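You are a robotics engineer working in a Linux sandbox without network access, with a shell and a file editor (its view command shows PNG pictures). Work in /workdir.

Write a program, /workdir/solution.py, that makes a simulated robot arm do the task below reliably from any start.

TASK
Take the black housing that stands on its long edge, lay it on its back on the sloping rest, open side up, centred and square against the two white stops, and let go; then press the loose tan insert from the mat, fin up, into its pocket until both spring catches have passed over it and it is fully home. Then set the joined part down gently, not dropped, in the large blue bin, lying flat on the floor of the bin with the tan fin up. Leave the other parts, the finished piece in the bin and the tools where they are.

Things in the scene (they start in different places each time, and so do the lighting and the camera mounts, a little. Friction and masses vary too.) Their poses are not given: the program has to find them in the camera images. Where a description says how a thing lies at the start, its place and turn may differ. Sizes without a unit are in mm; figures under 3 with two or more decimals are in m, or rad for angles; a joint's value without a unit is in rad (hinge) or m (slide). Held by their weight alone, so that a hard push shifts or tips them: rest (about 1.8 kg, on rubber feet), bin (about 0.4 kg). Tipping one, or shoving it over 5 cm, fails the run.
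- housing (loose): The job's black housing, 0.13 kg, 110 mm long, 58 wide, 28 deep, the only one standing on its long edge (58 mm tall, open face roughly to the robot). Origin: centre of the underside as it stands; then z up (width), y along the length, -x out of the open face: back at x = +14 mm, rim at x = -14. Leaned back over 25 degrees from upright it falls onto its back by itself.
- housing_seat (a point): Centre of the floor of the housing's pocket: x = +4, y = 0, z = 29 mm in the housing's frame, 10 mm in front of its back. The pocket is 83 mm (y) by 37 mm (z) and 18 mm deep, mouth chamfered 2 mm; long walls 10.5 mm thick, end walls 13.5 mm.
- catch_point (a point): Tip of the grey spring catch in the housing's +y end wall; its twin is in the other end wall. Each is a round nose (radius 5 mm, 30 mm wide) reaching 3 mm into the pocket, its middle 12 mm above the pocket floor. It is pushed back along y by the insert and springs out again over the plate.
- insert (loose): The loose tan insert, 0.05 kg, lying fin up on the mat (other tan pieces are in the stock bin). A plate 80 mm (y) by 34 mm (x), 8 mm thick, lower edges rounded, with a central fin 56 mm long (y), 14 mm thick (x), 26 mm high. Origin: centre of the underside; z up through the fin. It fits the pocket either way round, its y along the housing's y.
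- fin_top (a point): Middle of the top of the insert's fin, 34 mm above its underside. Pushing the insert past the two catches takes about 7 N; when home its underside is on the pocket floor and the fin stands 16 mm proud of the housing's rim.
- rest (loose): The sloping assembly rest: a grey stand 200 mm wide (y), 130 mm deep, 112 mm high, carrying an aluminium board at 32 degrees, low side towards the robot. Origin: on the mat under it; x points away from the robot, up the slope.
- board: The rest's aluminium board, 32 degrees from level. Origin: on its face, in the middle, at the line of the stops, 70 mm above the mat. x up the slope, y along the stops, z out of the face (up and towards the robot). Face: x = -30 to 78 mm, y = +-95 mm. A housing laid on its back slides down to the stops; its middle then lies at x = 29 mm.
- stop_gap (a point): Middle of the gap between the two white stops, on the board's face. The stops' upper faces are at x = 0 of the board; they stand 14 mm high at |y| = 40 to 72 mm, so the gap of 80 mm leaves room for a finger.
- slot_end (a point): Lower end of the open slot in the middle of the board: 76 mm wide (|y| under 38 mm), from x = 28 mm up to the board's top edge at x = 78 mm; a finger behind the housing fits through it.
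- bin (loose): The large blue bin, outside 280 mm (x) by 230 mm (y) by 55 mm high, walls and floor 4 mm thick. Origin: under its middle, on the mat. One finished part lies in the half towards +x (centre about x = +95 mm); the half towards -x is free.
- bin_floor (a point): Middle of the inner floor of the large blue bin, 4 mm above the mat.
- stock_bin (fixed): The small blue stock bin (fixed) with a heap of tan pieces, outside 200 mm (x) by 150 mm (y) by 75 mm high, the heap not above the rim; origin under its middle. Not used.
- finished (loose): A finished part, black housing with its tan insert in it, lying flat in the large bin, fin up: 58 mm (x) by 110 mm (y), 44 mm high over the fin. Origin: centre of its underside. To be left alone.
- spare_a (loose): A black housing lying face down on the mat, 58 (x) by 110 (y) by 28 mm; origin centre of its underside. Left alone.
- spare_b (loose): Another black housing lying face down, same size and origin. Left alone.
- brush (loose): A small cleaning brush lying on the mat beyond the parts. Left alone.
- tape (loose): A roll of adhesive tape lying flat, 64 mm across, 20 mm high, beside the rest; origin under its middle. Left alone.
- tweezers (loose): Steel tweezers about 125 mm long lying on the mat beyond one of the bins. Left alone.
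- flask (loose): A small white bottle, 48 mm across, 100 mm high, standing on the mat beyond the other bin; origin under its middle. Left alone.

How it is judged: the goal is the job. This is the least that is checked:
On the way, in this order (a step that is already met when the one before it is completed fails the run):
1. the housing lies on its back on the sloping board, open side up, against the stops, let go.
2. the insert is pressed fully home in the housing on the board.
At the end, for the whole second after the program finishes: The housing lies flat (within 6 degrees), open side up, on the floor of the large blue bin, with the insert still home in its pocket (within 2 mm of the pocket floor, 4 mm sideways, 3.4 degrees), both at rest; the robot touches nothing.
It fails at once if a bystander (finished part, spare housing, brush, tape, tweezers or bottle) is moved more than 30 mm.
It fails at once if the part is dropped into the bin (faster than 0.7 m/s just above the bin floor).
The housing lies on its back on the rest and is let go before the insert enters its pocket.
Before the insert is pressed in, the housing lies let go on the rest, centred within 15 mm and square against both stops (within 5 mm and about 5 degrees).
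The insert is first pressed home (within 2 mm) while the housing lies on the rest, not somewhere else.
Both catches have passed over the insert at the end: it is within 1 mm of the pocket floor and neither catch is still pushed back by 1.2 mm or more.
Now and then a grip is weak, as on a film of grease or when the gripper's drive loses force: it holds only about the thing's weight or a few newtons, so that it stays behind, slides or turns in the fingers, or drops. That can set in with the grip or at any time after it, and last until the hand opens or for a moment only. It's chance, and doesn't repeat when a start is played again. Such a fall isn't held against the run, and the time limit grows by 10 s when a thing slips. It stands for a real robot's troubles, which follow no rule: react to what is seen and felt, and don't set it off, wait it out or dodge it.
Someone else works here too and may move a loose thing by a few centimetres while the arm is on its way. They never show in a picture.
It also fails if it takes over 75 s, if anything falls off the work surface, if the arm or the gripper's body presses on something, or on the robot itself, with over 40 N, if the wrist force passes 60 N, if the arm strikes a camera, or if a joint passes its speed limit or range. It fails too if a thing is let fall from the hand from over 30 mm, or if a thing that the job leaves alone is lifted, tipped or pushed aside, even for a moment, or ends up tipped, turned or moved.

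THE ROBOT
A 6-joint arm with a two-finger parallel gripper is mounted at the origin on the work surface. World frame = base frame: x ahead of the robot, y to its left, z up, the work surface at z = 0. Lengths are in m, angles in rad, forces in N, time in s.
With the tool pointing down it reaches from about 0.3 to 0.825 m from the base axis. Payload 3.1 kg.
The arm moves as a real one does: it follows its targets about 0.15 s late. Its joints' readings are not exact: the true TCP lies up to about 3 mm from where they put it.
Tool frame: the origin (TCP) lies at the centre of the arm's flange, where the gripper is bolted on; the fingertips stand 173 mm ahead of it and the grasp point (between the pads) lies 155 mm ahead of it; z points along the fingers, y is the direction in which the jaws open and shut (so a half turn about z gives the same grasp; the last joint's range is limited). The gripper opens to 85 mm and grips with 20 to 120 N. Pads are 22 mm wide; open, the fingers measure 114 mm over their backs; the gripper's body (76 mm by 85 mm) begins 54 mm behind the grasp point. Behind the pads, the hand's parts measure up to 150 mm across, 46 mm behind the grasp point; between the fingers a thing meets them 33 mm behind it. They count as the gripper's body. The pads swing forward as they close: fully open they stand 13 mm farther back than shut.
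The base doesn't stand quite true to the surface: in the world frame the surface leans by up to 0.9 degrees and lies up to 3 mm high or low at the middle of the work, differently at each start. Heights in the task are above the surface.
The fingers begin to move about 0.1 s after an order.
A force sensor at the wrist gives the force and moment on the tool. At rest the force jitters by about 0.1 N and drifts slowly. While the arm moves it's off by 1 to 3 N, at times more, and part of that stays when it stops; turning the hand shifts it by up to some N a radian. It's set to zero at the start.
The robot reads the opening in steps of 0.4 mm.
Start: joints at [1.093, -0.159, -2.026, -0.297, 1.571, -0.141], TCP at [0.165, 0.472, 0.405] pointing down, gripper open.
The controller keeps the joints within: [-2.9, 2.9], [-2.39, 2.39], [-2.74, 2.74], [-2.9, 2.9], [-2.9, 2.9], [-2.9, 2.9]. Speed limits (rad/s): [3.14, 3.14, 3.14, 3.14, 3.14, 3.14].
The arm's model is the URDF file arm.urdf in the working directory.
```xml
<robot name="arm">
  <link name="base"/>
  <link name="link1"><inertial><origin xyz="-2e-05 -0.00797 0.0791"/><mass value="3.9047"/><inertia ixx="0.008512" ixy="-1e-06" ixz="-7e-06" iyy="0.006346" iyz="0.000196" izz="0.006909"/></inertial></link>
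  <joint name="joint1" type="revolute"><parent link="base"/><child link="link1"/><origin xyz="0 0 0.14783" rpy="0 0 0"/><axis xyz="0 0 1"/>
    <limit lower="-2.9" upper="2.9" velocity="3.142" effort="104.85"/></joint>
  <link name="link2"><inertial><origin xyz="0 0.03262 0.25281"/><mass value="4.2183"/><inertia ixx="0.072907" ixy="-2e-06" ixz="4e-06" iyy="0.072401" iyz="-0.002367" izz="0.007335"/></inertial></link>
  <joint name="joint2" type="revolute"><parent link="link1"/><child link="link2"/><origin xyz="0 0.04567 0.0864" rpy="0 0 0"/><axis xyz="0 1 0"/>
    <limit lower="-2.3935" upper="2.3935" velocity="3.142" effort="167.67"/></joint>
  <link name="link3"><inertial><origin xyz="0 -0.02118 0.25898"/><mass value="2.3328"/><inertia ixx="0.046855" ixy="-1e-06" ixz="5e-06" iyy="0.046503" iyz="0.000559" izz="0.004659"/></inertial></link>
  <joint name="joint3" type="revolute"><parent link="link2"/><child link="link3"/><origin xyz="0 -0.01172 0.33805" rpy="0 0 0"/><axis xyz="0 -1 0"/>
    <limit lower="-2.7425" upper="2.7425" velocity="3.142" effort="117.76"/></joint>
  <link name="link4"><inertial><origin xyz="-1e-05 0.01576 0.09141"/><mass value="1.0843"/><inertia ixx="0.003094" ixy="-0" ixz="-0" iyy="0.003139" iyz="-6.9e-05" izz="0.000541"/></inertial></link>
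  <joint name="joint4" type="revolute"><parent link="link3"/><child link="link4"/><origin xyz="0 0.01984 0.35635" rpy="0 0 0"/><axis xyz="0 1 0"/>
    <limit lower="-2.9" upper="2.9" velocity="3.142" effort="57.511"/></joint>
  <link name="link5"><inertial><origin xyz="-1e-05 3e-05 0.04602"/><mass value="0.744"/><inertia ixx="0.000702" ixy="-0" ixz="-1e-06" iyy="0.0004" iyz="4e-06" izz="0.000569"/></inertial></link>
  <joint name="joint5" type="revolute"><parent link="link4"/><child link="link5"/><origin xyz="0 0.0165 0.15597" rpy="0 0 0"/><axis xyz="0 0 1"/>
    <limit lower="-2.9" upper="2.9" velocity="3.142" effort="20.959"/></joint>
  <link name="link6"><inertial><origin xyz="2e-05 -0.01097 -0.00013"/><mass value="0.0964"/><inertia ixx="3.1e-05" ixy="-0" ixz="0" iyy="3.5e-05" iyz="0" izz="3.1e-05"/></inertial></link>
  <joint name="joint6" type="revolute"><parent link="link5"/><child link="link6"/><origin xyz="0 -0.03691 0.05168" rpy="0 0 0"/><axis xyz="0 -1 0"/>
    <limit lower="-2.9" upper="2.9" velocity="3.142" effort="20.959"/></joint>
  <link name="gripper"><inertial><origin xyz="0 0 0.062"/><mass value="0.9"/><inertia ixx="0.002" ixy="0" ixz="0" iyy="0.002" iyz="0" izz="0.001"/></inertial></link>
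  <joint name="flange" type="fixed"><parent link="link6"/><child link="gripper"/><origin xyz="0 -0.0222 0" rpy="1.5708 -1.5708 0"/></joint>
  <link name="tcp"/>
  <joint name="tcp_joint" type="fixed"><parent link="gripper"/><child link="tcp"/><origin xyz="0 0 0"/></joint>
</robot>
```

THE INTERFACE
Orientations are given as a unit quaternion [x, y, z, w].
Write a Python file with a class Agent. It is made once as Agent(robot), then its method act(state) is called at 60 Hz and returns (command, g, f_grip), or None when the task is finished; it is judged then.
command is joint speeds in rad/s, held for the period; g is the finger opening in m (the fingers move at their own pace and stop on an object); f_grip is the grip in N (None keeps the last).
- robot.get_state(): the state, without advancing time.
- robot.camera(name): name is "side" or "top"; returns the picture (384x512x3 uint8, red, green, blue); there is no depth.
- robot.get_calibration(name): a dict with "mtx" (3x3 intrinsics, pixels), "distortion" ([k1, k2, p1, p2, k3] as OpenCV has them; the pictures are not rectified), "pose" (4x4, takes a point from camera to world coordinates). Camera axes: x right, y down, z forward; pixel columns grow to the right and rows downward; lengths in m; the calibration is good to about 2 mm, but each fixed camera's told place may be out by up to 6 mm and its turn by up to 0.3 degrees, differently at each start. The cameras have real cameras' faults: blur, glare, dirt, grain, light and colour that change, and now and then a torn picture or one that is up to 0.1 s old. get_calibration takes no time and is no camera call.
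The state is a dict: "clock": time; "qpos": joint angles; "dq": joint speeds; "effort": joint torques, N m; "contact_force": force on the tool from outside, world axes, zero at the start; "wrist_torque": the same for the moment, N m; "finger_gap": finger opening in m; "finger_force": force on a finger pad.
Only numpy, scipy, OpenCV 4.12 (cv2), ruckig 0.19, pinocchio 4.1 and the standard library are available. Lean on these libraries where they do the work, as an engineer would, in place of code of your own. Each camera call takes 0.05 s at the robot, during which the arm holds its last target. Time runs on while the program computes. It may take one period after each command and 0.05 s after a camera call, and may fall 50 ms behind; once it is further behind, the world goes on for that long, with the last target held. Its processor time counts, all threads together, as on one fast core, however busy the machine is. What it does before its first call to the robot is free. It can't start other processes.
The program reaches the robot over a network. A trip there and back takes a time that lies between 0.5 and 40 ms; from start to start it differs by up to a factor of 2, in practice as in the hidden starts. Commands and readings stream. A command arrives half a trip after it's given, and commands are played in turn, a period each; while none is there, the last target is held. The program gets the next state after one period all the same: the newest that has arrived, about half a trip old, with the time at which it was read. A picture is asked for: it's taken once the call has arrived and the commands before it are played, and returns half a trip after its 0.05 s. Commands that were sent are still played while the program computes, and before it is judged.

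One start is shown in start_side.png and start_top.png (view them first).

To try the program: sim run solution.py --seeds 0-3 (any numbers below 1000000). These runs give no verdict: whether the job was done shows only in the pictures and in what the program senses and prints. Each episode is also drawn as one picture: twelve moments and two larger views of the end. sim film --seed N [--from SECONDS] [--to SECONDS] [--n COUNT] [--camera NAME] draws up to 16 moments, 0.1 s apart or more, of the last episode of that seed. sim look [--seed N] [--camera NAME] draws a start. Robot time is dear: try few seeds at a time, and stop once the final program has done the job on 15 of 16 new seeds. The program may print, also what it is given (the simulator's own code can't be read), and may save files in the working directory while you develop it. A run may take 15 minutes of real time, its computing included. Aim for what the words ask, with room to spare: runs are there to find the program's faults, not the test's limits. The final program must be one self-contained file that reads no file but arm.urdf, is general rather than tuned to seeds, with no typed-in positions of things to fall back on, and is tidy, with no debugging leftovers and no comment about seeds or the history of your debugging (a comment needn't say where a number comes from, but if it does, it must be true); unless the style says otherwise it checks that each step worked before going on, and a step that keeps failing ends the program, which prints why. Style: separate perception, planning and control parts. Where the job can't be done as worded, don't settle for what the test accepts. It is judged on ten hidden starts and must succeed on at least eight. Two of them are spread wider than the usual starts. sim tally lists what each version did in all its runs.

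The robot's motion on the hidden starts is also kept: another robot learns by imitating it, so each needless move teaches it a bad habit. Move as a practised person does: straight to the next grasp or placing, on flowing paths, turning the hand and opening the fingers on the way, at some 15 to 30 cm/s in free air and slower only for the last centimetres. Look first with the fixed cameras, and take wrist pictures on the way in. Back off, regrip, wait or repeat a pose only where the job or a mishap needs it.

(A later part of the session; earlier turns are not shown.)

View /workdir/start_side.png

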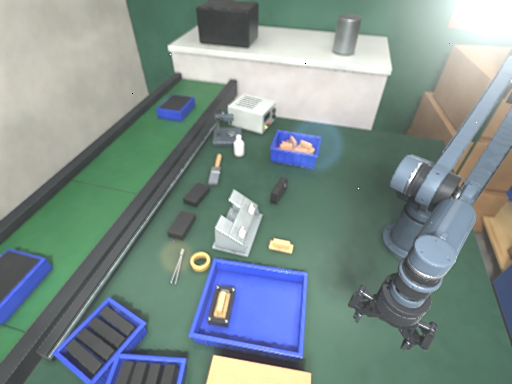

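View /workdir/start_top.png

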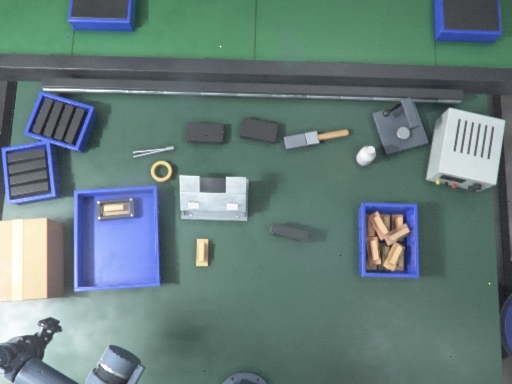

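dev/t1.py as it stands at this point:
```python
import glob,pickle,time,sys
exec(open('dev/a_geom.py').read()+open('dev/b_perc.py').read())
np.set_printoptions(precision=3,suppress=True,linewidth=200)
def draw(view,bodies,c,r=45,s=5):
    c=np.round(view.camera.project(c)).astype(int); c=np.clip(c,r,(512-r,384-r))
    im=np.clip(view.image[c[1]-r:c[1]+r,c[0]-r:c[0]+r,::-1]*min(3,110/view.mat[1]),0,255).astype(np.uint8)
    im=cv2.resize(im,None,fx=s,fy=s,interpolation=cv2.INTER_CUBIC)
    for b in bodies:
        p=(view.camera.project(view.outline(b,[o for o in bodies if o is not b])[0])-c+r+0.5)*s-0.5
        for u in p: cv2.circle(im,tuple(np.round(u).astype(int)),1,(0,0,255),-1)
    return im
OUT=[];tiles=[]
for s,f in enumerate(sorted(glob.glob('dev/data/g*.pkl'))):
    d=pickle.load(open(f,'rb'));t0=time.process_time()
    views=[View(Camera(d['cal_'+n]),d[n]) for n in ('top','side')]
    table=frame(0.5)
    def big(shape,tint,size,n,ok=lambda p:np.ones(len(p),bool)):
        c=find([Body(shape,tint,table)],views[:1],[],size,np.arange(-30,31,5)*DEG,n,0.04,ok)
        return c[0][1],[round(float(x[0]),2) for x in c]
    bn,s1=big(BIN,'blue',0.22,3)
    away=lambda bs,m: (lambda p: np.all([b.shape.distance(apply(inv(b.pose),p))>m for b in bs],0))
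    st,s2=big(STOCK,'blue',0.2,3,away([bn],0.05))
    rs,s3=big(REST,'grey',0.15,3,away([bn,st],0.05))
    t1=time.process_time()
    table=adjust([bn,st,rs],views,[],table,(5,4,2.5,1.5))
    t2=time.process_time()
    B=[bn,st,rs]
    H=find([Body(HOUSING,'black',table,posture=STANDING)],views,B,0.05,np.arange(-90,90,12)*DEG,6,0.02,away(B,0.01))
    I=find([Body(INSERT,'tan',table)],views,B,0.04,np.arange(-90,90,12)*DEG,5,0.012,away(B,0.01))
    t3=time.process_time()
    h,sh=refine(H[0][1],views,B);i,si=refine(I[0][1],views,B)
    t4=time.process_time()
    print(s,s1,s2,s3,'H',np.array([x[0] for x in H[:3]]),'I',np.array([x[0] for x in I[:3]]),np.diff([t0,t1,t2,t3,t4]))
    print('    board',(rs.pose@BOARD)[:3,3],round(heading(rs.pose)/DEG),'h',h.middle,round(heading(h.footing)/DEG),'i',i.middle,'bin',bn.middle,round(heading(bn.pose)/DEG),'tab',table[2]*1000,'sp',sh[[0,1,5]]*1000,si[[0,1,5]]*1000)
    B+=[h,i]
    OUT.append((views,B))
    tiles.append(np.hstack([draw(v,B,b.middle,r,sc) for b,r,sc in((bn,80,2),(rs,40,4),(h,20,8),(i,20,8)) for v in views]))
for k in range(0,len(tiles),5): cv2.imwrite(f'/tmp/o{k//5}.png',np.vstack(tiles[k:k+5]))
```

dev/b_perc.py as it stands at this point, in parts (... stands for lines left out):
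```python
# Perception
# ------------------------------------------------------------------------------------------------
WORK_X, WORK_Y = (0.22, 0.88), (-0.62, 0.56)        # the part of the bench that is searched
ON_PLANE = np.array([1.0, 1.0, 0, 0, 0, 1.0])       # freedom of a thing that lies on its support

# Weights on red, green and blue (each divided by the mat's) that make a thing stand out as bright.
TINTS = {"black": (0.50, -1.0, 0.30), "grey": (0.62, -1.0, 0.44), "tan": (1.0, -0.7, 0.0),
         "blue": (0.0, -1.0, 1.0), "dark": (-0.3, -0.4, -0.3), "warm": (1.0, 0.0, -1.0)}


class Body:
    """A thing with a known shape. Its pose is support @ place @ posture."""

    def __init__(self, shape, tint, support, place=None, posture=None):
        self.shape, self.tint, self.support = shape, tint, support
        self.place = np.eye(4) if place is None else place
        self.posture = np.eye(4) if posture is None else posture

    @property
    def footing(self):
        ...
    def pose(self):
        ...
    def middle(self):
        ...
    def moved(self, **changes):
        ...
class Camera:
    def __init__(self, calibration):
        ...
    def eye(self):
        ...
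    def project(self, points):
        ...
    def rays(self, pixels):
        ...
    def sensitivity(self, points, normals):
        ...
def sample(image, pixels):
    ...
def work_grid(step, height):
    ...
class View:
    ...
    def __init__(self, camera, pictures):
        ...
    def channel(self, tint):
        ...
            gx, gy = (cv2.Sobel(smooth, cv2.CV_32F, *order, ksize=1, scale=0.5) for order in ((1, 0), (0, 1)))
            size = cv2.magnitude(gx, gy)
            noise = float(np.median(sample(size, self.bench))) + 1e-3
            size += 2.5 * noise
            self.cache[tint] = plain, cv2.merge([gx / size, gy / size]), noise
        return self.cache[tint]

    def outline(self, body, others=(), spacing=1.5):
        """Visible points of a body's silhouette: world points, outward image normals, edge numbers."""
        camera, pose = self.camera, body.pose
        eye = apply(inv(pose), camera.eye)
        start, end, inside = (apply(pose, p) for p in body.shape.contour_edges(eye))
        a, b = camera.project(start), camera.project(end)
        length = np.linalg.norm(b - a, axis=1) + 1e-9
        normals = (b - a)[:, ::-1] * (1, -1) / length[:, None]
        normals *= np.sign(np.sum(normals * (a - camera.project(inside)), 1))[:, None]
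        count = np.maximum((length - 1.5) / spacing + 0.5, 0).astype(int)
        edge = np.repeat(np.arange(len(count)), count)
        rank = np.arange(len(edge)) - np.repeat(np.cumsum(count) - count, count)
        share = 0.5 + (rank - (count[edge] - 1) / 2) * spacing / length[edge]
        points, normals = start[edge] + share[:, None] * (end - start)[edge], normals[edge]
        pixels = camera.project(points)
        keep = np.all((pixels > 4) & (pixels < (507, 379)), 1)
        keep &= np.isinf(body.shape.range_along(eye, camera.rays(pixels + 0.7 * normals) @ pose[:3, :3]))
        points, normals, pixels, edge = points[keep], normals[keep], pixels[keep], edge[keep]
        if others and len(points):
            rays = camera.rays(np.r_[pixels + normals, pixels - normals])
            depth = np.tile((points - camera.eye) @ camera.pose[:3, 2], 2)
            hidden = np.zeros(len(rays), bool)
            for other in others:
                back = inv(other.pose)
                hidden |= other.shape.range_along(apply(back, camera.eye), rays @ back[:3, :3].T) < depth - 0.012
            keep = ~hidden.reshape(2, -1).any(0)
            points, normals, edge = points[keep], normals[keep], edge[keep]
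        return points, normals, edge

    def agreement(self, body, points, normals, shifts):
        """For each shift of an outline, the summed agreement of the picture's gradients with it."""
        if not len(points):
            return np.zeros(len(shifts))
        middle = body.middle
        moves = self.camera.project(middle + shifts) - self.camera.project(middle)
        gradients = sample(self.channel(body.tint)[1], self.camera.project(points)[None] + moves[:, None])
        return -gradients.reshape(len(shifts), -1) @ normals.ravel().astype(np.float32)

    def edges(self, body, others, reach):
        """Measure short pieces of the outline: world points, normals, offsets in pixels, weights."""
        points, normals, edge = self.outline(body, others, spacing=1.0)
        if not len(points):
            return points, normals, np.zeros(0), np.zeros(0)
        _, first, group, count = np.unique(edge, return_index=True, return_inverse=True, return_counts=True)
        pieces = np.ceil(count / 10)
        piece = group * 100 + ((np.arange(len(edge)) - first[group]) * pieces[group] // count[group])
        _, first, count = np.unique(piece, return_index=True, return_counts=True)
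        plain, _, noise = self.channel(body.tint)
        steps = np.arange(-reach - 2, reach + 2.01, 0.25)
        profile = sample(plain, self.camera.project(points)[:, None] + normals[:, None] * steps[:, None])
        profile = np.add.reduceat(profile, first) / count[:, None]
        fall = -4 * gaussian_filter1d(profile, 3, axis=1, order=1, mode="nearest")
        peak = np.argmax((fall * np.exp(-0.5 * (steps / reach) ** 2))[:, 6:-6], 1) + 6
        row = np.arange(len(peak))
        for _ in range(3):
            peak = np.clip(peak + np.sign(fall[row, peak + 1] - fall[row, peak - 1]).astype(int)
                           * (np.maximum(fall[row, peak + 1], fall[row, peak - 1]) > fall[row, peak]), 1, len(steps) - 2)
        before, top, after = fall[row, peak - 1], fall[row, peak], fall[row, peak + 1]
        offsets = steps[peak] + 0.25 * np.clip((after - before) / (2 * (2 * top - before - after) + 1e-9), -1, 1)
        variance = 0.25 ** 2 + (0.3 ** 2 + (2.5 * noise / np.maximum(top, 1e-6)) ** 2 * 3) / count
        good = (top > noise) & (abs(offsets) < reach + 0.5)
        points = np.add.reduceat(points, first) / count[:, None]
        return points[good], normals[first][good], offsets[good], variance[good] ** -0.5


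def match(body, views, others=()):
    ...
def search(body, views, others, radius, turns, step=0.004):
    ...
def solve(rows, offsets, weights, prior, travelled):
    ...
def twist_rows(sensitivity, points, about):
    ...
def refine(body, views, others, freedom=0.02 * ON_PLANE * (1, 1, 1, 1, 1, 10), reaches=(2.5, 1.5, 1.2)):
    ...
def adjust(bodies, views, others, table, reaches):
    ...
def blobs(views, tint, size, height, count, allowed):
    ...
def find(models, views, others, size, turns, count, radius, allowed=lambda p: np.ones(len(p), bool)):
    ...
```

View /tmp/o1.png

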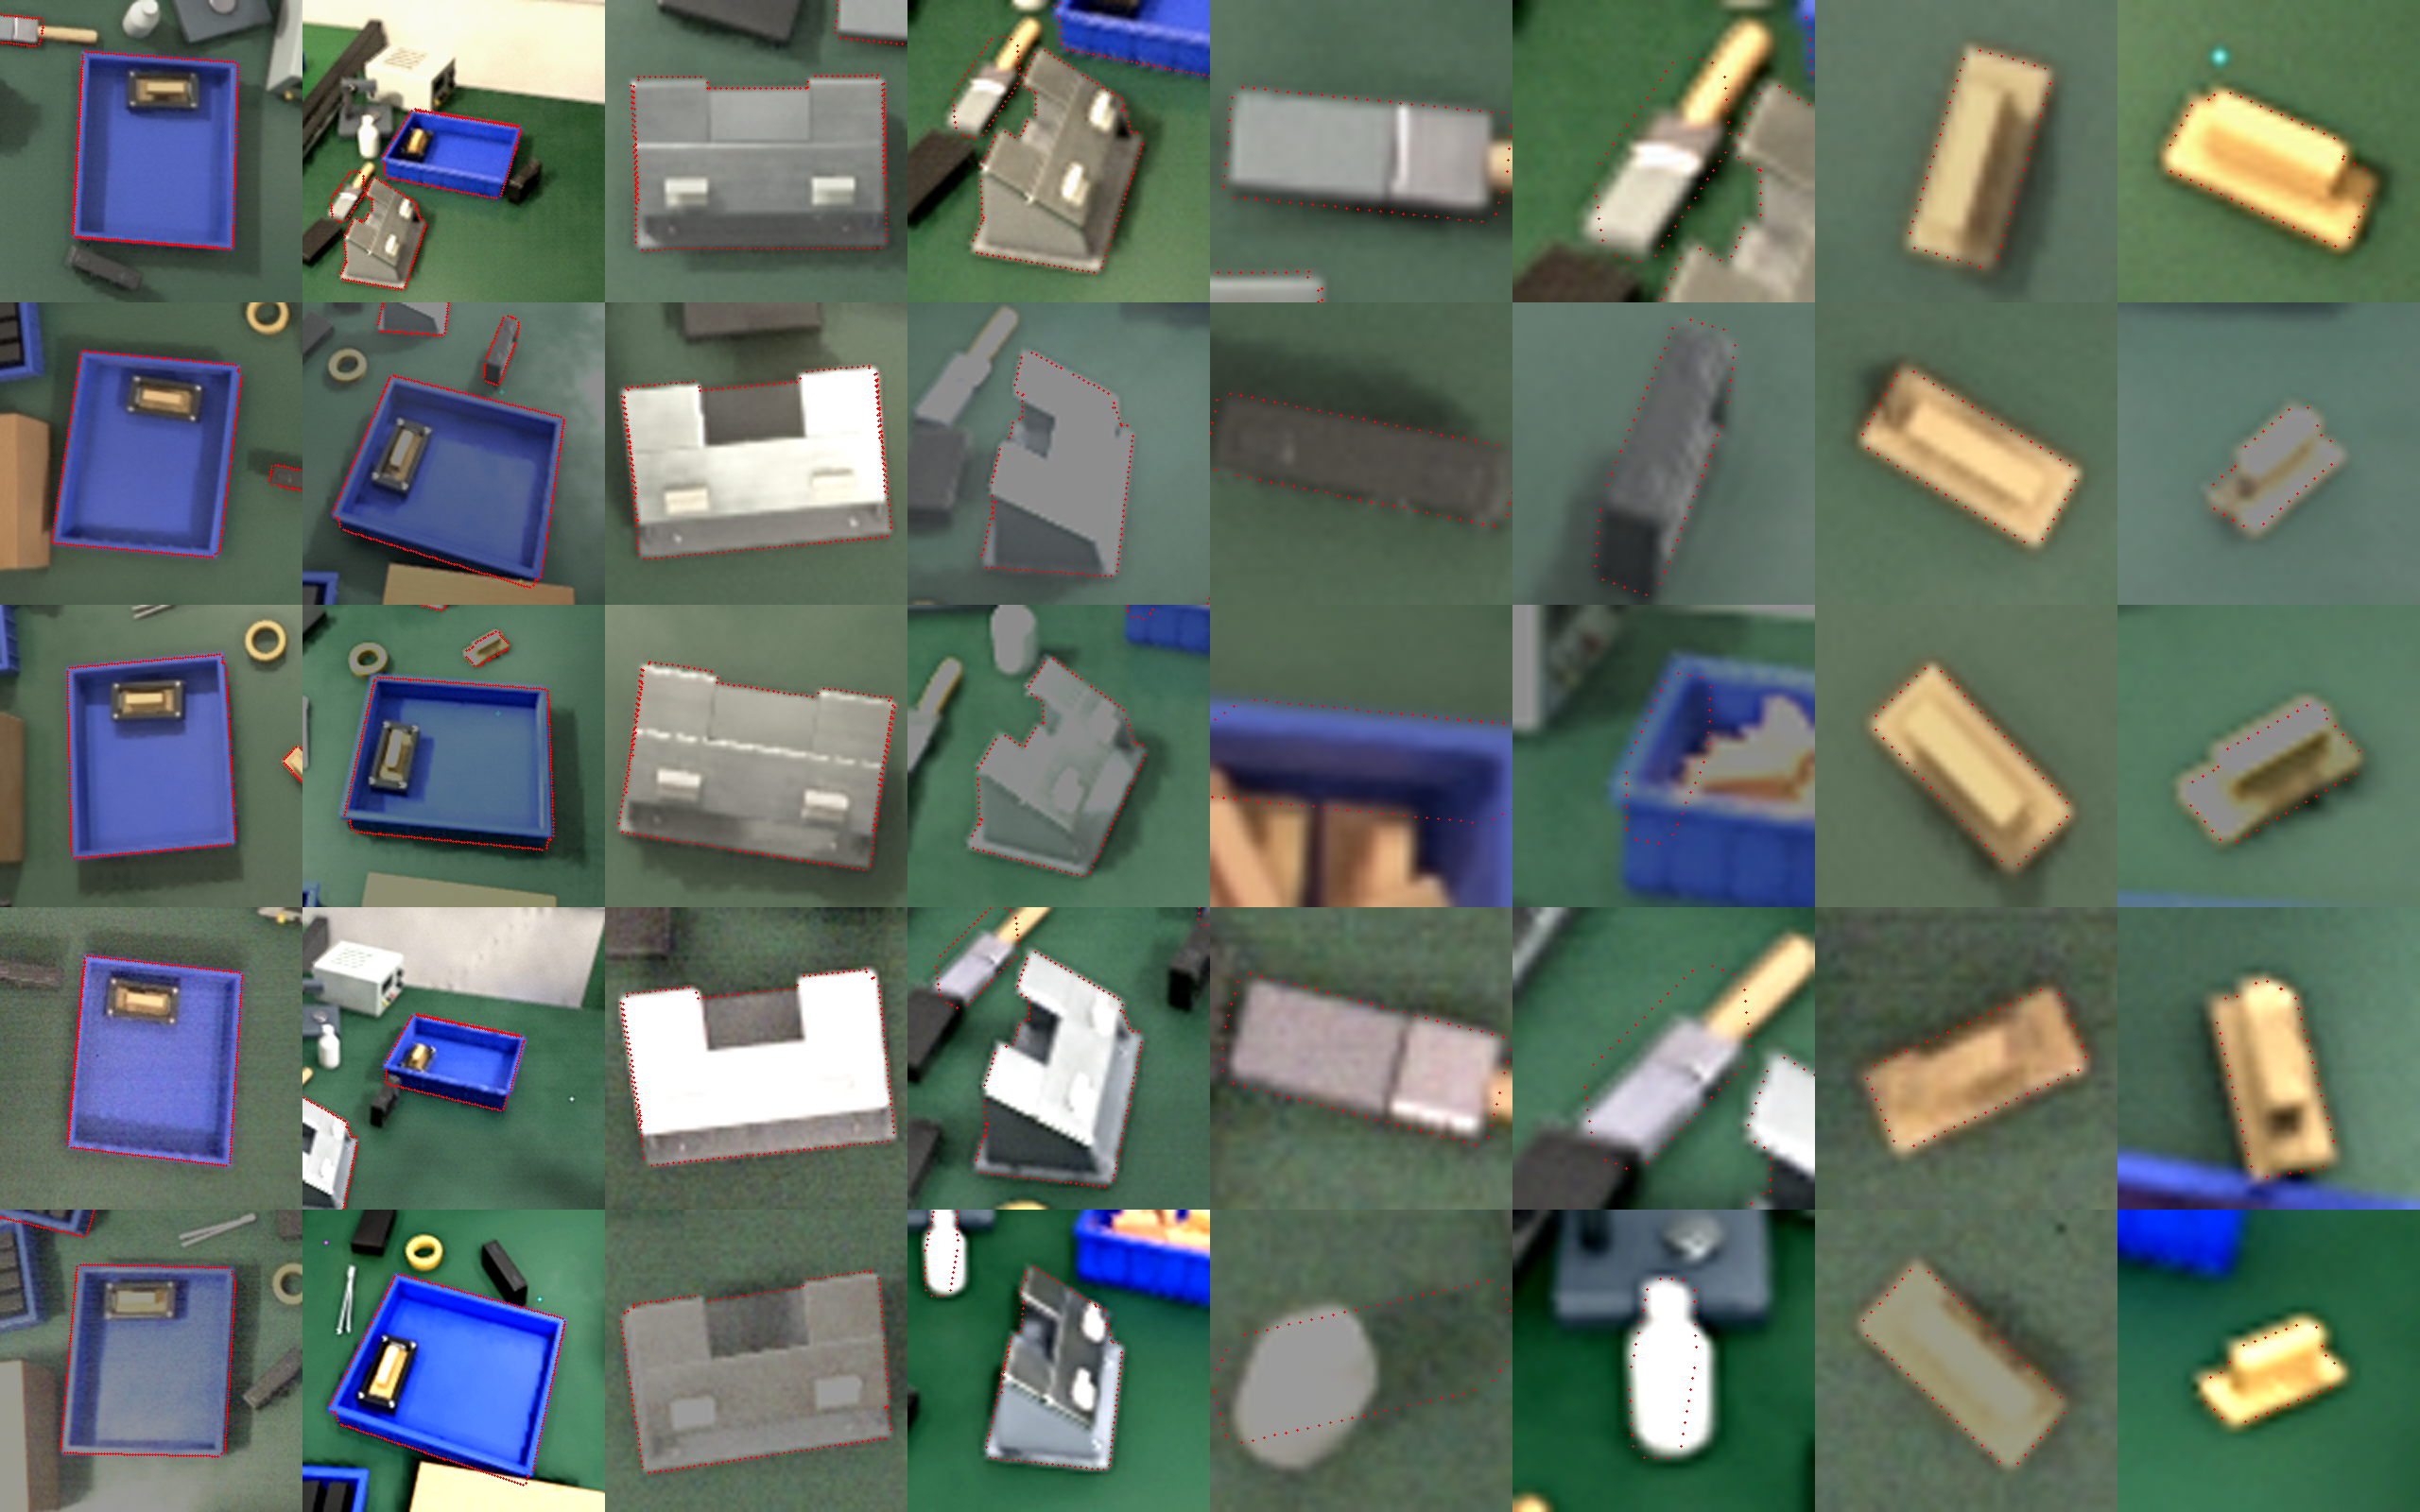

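```bash
cd /workdir; python - <<'E'
import re
s=open('dev/b_perc.py').read()
a=s.index('def blobs');
s=s[:a]+'''def blobs(views, tints, size, height, count, allowed):
    """Places on the bench, at a given height, where the views show a patch of about this size."""
    step = max(0.005, size / 10)
    grid = work_grid(step, height)
    response = 0
    for view in views:
        pixels, patches = view.camera.project(grid), []
        for tint in tints:
            plan = sample(cv2.blur(view.channel(tint)[0], (3, 3)), pixels)
            core, around = (cv2.GaussianBlur(plan, None, k * size / step) for k in (0.22, 0.55))
            activity = np.sqrt(cv2.GaussianBlur((core - around) ** 2, None, size / step))
            patches.append((core - around) / (activity + 2 * np.median(abs(core - around)) + 1e-6))
        response = response + np.mean(patches, 0) + np.min(patches, 0)
    peaks = np.argwhere(response == maximum_filter(response, 7))
    places = grid[tuple(peaks.T)][np.argsort(-response[tuple(peaks.T)])]
    return places[allowed(places)][:count]


def find(models, views, others, size, turns, count, radius, allowed=lambda p: np.ones(len(p), bool)):
    """Search the bench for bodies like the models. Returns (score, body) pairs, best first."""
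    table, found = models[0].support, []
    height = np.mean([apply(m.posture, m.shape.middle)[2] for m in models])
    for x, y, _ in apply(inv(table), blobs(views, models[0].tints, size, height, count, allowed)):
        trials = [search(m.moved(place=frame(x, y)), views, others, radius, turns) for m in models]
        found.append(max(trials, key=lambda pair: pair[0]))
    FOUND.append([round(float(f[0]),2) for f in found])
    return sorted(found, key=lambda pair: -pair[0])
FOUND=[]
'''
s=s.replace('''    def __init__(self, shape, tint, support, place=None, posture=None):
        self.shape, self.tint, self.support = shape, tint, support''','''    def __init__(self, shape, tints, support, place=None, posture=None):
        self.shape, self.tints, self.support = shape, tints, support''')
s=s.replace('''gradients = sample(self.channel(body.tint)[1], self.camera.project(points)[None] + moves[:, None])''','''gradients = sample(self.slopes(body.tints), self.camera.project(points)[None] + moves[:, None])''')
s=s.replace("self.channel(body.tint)","self.channel(body.tints[0])")
s=s.replace('''    def outline(self''','''    def slopes(self, tints):
        if tints not in self.cache:
            self.cache[tints] = sum(self.channel(tint)[1] for tint in tints) / len(tints)
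        return self.cache[tints]

    def outline(self''')
s=s.replace('''"warm": (1.0, 0.0, -1.0)}''','''"warm": (1.0, 0.0, -1.0), "light": (0.3, 0.4, 0.3)}''')
open('dev/b_perc.py','w').write(s)
s=open('dev/t1.py').read()
s=s.replace("'blue'","('blue',)").replace("'grey'","('grey',)").replace("[Body(HOUSING,'black',table,posture=STANDING)]","[Body(HOUSING,('black','dark'),table,posture=p) for p in (STANDING,np.eye(4))]").replace("'tan'","('tan','light')")
s=s.replace("h,sh=refine(H[0][1]","hs=[x for x in H if x[1].posture is STANDING]\n    h,sh=refine(hs[0][1]")
s=s.replace("print(s,s1,s2,s3,'H',np.array([x[0] for x in H[:3]]),'I',np.array([x[0] for x in I[:3]]),","print(s,*FOUND[-5:],[round(float(x[0]),2) for x in hs],")
open('dev/t1.py','w').write(s)
E
OMP_NUM_THREADS=1 python dev/t1.py
```

```text
0 [0.22, 0.94, 0.36] [0.39, 0.55, 0.57] [0.45, 0.87, 0.38] [0.22, 0.22, 0.28, 0.29, 0.25, 0.29] [0.53, 0.49, 0.51, 0.26, 0.28] [0.29, 0.28, 0.22, 0.22] [0.606 0.134 1.004 0.035]
    board [ 0.526 -0.063  0.072] 11 h [0.787 0.2   0.034] -5 i [ 0.719 -0.225  0.019] bin [ 0.413 -0.496  0.027] -5 tab [  2.2     7.046 999.973   2.71 ] sp [ 0.445  1.437 11.401] [ 0.756  0.935 21.67 ]
1 [0.83, 0.22, 0.26] [0.24, 0.17, 0.21] [0.77, 0.63, 0.37] [0.44, 0.25, 0.37, 0.36, 0.32, 0.4] [0.54, 0.68, 0.61, 0.57, 0.25] [0.44, 0.32, 0.25] [0.637 0.141 0.845 0.022]
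    board [0.686 0.094 0.072] -12 h [ 0.477 -0.226  0.028] 27 i [0.411 0.101 0.02 ] bin [0.501 0.382 0.034] 5 tab [ -2.312  12.842 999.915   1.428] sp [0.26  0.617 8.247] [ 0.267  0.502 13.187]
2 [0.75, 0.31, 0.33] [0.25, 0.2, 0.2] [0.74, 0.32, 0.73] [0.38, 0.39, 0.44, 0.22, 0.33, 0.31] [0.21, 0.47, 0.67, 0.8, 0.36] [0.39, 0.38] [0.618 0.166 1.047 0.036]
    board [ 0.671 -0.114  0.07 ] -10 h [ 0.5   -0.186  0.028] -39 i [0.475 0.191 0.021] bin [0.432 0.371 0.034] 6 tab [  0.23   14.117 999.9     1.611] sp [ 0.38   0.652 12.686] [ 0.278  0.455 14.139]
Traceback (most recent call last):
  File "/workdir/dev/t1.py", line 32, in <module>
    h,sh=refine(hs[0][1],views,B);i,si=refine(I[0][1],views,B)
                ~~^^^
IndexError: list index out of range
```

```bash
cd /workdir; python - <<'E'
s=open('dev/b_perc.py').read()
a=s.index('def blobs');
s=s[:a]+'''def scan(model, views, turns, step=0.005, strips=4):
    """Slide the model's outline over a plan of the bench. Returns places, best scores and their turns.

    The outline changes with the line of sight, so the bench is taken in strips.
    """
    middle = apply(model.posture, model.shape.middle)
    grid = work_grid(step, middle[2])
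    pad = int(2.2 * np.linalg.norm(model.shape.points - model.shape.middle, axis=1).max() / step)
    scores = np.zeros((len(turns), *grid.shape[:2]), np.float32)
    for view in views:
        camera = view.camera
        plan = sample(view.slopes(model.tints), camera.project(grid))
        plan = [np.pad(plan[..., k], pad) for k in (0, 1)]
        for columns in np.array_split(np.arange(grid.shape[1]), strips):
            centre, rows, width = grid[:, columns].mean((0, 1)), len(grid), len(columns)
            for score, turn in zip(scores, turns):
                place = frame(*centre[:2], yaw=turn) @ frame(*-middle[:2])
                points, normals, _ = view.outline(model.moved(support=np.eye(4), place=place), spacing=3.0)
                rays = points - camera.eye
                flat = camera.eye + rays * ((middle[2] - camera.eye[2]) / rays[:, 2:])
                cells = np.clip(np.round((flat - centre)[:, :2] / step).astype(int), -pad, pad) + (pad, pad + columns[0])
                total = np.zeros((rows, width), np.float32)
                for (i, j), normal in zip(cells.tolist(), (normals / -max(len(normals), 1)).tolist()):
                    for k in (0, 1):
                        total = cv2.scaleAdd(plan[k][i:i + rows, j:j + width], normal[k], total)
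                score[:, columns[0]:columns[-1] + 1] += cv2.dilate(total, np.ones((3, 3))) + total
    return grid, scores.max(0), turns[scores.argmax(0)]


def find(model, views, others, turns, count=4, allowed=None, slack=0.012):
    """Search the bench for bodies like the model. Returns (score, body) pairs, best first."""
    grid, scores, best_turns = scan(model, views, turns)
    peaks = scores == maximum_filter(scores, 11)
    order = np.argsort(-scores[peaks])
    places, yaws = grid[peaks][order], best_turns[peaks][order]
    free = np.ones(len(places), bool) if allowed is None else allowed(places)
    for other in others:
        free &= other.shape.distance(apply(inv(other.pose), places)) > 0.008
    middle, found = apply(model.posture, model.shape.middle), []
    for (x, y, _), yaw in zip(apply(inv(model.support), places[free][:count]), yaws[free]):
        trial = model.moved(place=frame(x, y, yaw=yaw) @ frame(*-middle[:2]))
        found.append(search(trial, views, others, slack, (turns[1] - turns[0]) * np.array([-0.6, 0, 0.6]), 0.003))
    FOUND.append([round(float(f[0]),2) for f in found])
    return sorted(found, key=lambda pair: -pair[0])
FOUND=[]
'''
open('dev/b_perc.py','w').write(s)
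s=open('dev/t1.py').read()
a=s.index('    def big');b=s.index("    t4=")
s=s[:a]+'''    tb=np.arange(-28,29,4)*DEG
    bn=find(Body(BIN,('blue',),table),views[:1],[],tb,2)[0][1]
    st=find(Body(STOCK,('blue',),table),views[:1],[bn],tb,3,lambda p:(p[:,0]<0.7))[0][1]
    rs=find(Body(REST,('grey',),table),views[:1],[bn,st],tb,3)[0][1]
    t1=time.process_time()
    table=adjust([bn,st,rs],views,[],table,(5,4,2.5,1.5))
    t2=time.process_time()
    B=[bn,st,rs]
    hs=find(Body(HOUSING,('black','dark'),table,posture=STANDING),views,B,np.arange(-90,90,12)*DEG)
    I=find(Body(INSERT,('tan','light'),table),views,B,np.arange(-90,90,12)*DEG)
    t3=time.process_time()
    h,sh=refine(hs[0][1],views,B);i,si=refine(I[0][1],views,B)
'''+s[b:]
s=s.replace("[round(float(x[0]),2) for x in hs],","")
open('dev/t1.py','w').write(s)
E
OMP_NUM_THREADS=1 python dev/t1.py
```

```text
0 [0.94, 0.34] [0.92, 0.41, 0.37] [0.87, 0.42, 0.42] [0.36, 0.31, 0.28, 0.33] [0.82, 0.67, 0.57, 0.57] [0.871 0.135 0.625 0.043]
    board [ 0.528 -0.071  0.071] 11 h [0.789 0.172 0.03 ] -3 i [0.486 0.087 0.019] bin [ 0.414 -0.504  0.026] -5 tab [ -6.753   7.865 999.946   1.653] sp [ 0.579  0.733 13.029] [ 0.286  0.427 14.691]
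1 [0.94, 0.74] [0.93, 0.39, 0.34] [0.78, 0.35, 0.26] [0.44, 0.36, 0.32, 0.25] [0.83, 0.57, 0.6, 0.66] [0.833 0.133 0.731 0.038]
    board [0.686 0.095 0.072] -12 h [ 0.477 -0.226  0.028] 27 i [0.412 0.101 0.02 ] bin [0.501 0.382 0.034] 5 tab [ -3.809  12.953 999.909   1.58 ] sp [0.26  0.606 8.147] [ 0.261  0.497 12.914]
2 [0.86, 0.45] [0.85, 0.36, 0.15] [0.74, 0.24, 0.17] [0.48, 0.19, 0.32, 0.37] [0.83, 0.68, 0.5, 0.51] [1.358 0.241 1.245 0.04 ]
    board [ 0.67  -0.114  0.071] -10 h [ 0.5   -0.186  0.029] -38 i [0.474 0.19  0.021] bin [0.432 0.37  0.034] 6 tab [  1.303  12.614 999.92    2.038] sp [ 0.38   0.638 12.69 ] [ 0.278  0.446 14.137]
3 [0.94, 0.53] [0.92, 0.36, 0.51] [0.83, 0.38, 0.3] [0.41, 0.18, 0.32, 0.27] [0.8, 0.7, 0.56, 0.56] [1.122 0.174 0.885 0.04 ]
    board [0.622 0.056 0.07 ] -6 h [0.466 0.203 0.03 ] -25 i [ 0.524 -0.193  0.016] bin [ 0.48  -0.416  0.026] -2 tab [ -2.193   4.566 999.987   0.368] sp [ 0.324  0.826 10.471] [ 0.329  0.524 15.631]
4 [0.94, 0.44] [0.93, 0.43, 0.4] [0.84, 0.4, 0.37] [0.38, 0.36, 0.34, 0.25] [0.78, 0.65, 0.51, 0.52] [1.108 0.177 1.027 0.042]
    board [0.647 0.011 0.07 ] -11 h [ 0.539 -0.158  0.03 ] -28 i [0.476 0.161 0.018] bin [0.508 0.36  0.029] 6 tab [ -6.546   0.508 999.978   1.014] sp [ 0.31   0.505 10.445] [ 0.284  0.422 14.47 ]
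5 [0.92, 0.58] [0.89, 0.41, 0.4] [0.8, 0.43, 0.32] [0.4, 0.27, 0.33, 0.38] [0.79, 0.75, 0.59, 0.45] [1.086 0.174 0.898 0.041]
    board [ 0.606 -0.009  0.072] 2 h [0.571 0.033 0.03 ] -3 i [0.353 0.254 0.016] bin [ 0.554 -0.352  0.03 ] -3 tab [  7.435  -4.121 999.964   0.869] sp [ 0.606  0.893 16.735] [ 0.263  0.52  13.339]
6 [0.93, 0.51] [0.91, 0.43, 0.48] [0.86, 0.31, 0.42] [0.37, 0.31, 0.4, 0.29] [0.78, 0.68, 0.54, 0.46] [1.022 0.166 0.931 0.035]
    board [0.582 0.018 0.073] 7 h [0.766 0.194 0.034] -20 i [ 0.406 -0.148  0.018] bin [0.449 0.385 0.033] -3 tab [  4.896   6.902 999.964   2.796] sp [ 0.475  0.791 12.228] [ 0.3    0.547 14.56 ]
7 [0.94, 0.58] [0.94, 0.41, 0.42] [0.84, 0.21, 0.2] [0.37, 0.37, 0.42, 0.36] [0.78, 0.7, 0.45, 0.48] [1.069 0.174 0.897 0.043]
    board [ 0.559 -0.081  0.071] -7 h [ 0.405 -0.236  0.028] 8 i [0.424 0.108 0.017] bin [0.438 0.345 0.029] 7 tab [  8.177   2.742 999.963   0.736] sp [0.269 0.563 8.369] [ 0.324  0.462 15.868]
8 [0.85, 0.58] [0.77, 0.27, 0.28] [0.73, 0.25, 0.24] [0.27, 0.23, 0.26, 0.28] [0.79, 0.65, 0.5, 0.5] [1.137 0.179 0.925 0.044]
    board [0.624 0.05  0.072] 7 h [0.578 0.077 0.032] 7 i [0.459 0.268 0.02 ] bin [ 0.425 -0.358  0.03 ] -6 tab [ -2.894   0.911 999.995   2.673] sp [ 0.777  2.043 17.126] [ 0.262  0.421 11.947]
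9 [0.72, 0.34] [0.79, 0.36, 0.32] [0.69, 0.26, 0.22] [0.45, 0.32, 0.27, 0.22] [0.79, 0.66, 0.48, 0.47] [1.093 0.154 1.009 0.042]
    board [ 0.556 -0.11   0.07 ] 7 h [0.474 0.205 0.03 ] 42 i [ 0.369 -0.225  0.018] bin [0.506 0.399 0.029] -2 tab [ -5.577   1.944 999.983   0.606] sp [ 0.356  0.858 12.381] [ 0.315  0.52  15.592]
10 [0.92, 0.62] [0.92, 0.46, 0.4] [0.86, 0.34, 0.34] [0.37, 0.37, 0.3, 0.32] [0.85, 0.66, 0.57, 0.51] [1.153 0.207 1.031 0.04 ]
    board [ 0.61  -0.069  0.07 ] -9 h [ 0.489 -0.131  0.03 ] 21 i [0.478 0.165 0.02 ] bin [0.483 0.395 0.032] -5 tab [ -5.129   7.197 999.961   1.451] sp [0.303 0.693 9.445] [ 0.267  0.459 13.821]
11 [0.92, 0.49] [0.88, 0.39, 0.22] [0.81, 0.35, 0.21] [0.5, 0.49, 0.45, 0.39] [0.69, 0.67, 0.56, 0.44] [0.959 0.164 0.907 0.04 ]
    board [0.595 0.074 0.072] -8 h [ 0.541 -0.15   0.032] -20 i [0.475 0.121 0.018] bin [0.416 0.376 0.026] 0 tab [  8.757  -6.442 999.941   1.911] sp [ 0.343  0.54  11.533] [ 0.301  0.472 14.579]
12 [0.87, 0.46] [0.85, 0.47, 0.48] [0.47, 0.34, 0.27] [0.31, 0.12, 0.25, 0.36] [0.76, 0.48, 0.44, 0.35] [1.104 0.175 0.984 0.044]
    board [ 0.662 -0.093  0.073] -8 h [ 0.731 -0.551  0.028] 79 i [0.531 0.21  0.022] bin [ 0.438 -0.396  0.025] -6 tab [  9.343   9.885 999.907   2.395] sp [ 0.522  1.675 13.932] [ 0.28   0.472 13.979]
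13 [0.85, 0.5] [0.78, 0.37, 0.31] [0.67, 0.29, 0.25] [0.41, 0.24, 0.23, 0.32] [0.78, 0.67, 0.5, 0.54] [0.971 0.138 0.849 0.041]
    board [ 0.564 -0.046  0.071] 4 h [ 0.418 -0.101  0.03 ] -36 i [0.502 0.266 0.019] bin [ 0.531 -0.386  0.028] 4 tab [  1.1     2.526 999.996   1.381] sp [ 0.38   0.696 12.506] [ 0.283  0.537 14.253]
14 [0.92, 0.58] [0.9, 0.41, 0.44] [0.76, 0.29, 0.26] [0.47, 0.36, 0.34, 0.29] [0.82, 0.69, 0.47, 0.46] [1.149 0.17  0.965 0.044]
    board [0.615 0.002 0.073] 11 h [0.573 0.027 0.031] 6 i [0.412 0.195 0.018] bin [ 0.436 -0.407  0.029] 4 tab [  9.132  -1.502 999.957   1.671] sp [ 0.497  2.348 15.494] [ 0.269  0.408 13.183]
15 [0.92, 0.36] [0.91, 0.44, 0.3] [0.76, 0.2, 0.38] [0.5, 0.43, 0.4, 0.39] [0.67, 0.68, 0.53, 0.46] [1.077 0.153 0.925 0.043]
    board [ 0.595 -0.036  0.071] -12 h [0.488 0.144 0.032] -35 i [ 0.55  -0.231  0.016] bin [0.437 0.385 0.033] -2 tab [  4.003  11.656 999.924   0.996] sp [0.303 0.544 9.359] [ 0.318  0.529 16.289]
16 [0.86, 0.44] [0.82, 0.35, 0.36] [0.69, 0.29, 0.2] [0.39, 0.3, 0.26, 0.32] [0.63, 0.55, 0.49, 0.39] [1.05  0.194 1.021 0.046]
    board [0.676 0.07  0.073] -4 h [ 0.508 -0.056  0.031] 32 i [ 0.641 -0.164  0.02 ] bin [0.547 0.383 0.031] 2 tab [  6.855   1.522 999.975   2.116] sp [ 0.387  0.798 12.057] [ 0.316  1.137 16.123]
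17 [0.94, 0.69] [0.93, 0.44, 0.43] [0.88, 0.36, 0.26] [0.54, 0.32, 0.28, 0.24] [0.79, 0.63, 0.56, 0.51] [1.129 0.188 0.923 0.043]
    board [ 0.492 -0.048  0.072] -3 h [0.391 0.205 0.033] 28 i [ 0.382 -0.276  0.016] bin [0.544 0.403 0.035] 1 tab [ 10.719   9.874 999.894   2.998] sp [0.265 0.651 8.178] [ 0.329  0.49  15.155]
18 [0.92, 0.35] [0.91, 0.36, 0.34] [0.84, 0.43, 0.25] [0.44, 0.39, 0.26, 0.37] [0.81, 0.7, 0.53, 0.58] [1.155 0.201 0.985 0.045]
    board [ 0.489 -0.08   0.072] -10 h [0.472 0.115 0.032] -11 i [ 0.353 -0.239  0.016] bin [0.541 0.399 0.032] 3 tab [ 15.218   4.653 999.873   2.5  ] sp [0.289 0.847 9.414] [ 0.313  0.474 15.357]
19 [0.93, 0.6] [0.93, 0.43, 0.33] [0.84, 0.22, 0.18] [0.49, 0.45, 0.47, 0.41] [0.66, 0.61, 0.56, 0.42] [1.22  0.18  0.785 0.045]
    board [ 0.675 -0.02   0.074] -11 h [ 0.323 -0.334  0.022] -90 i [ 0.815 -0.156  0.02 ] bin [ 0.414 -0.472  0.019] -1 tab [ 13.225  20.024 999.712   2.169] sp [ 0.716  0.907 14.738] [ 0.318  0.866 16.772]
```

View /tmp/o3.png

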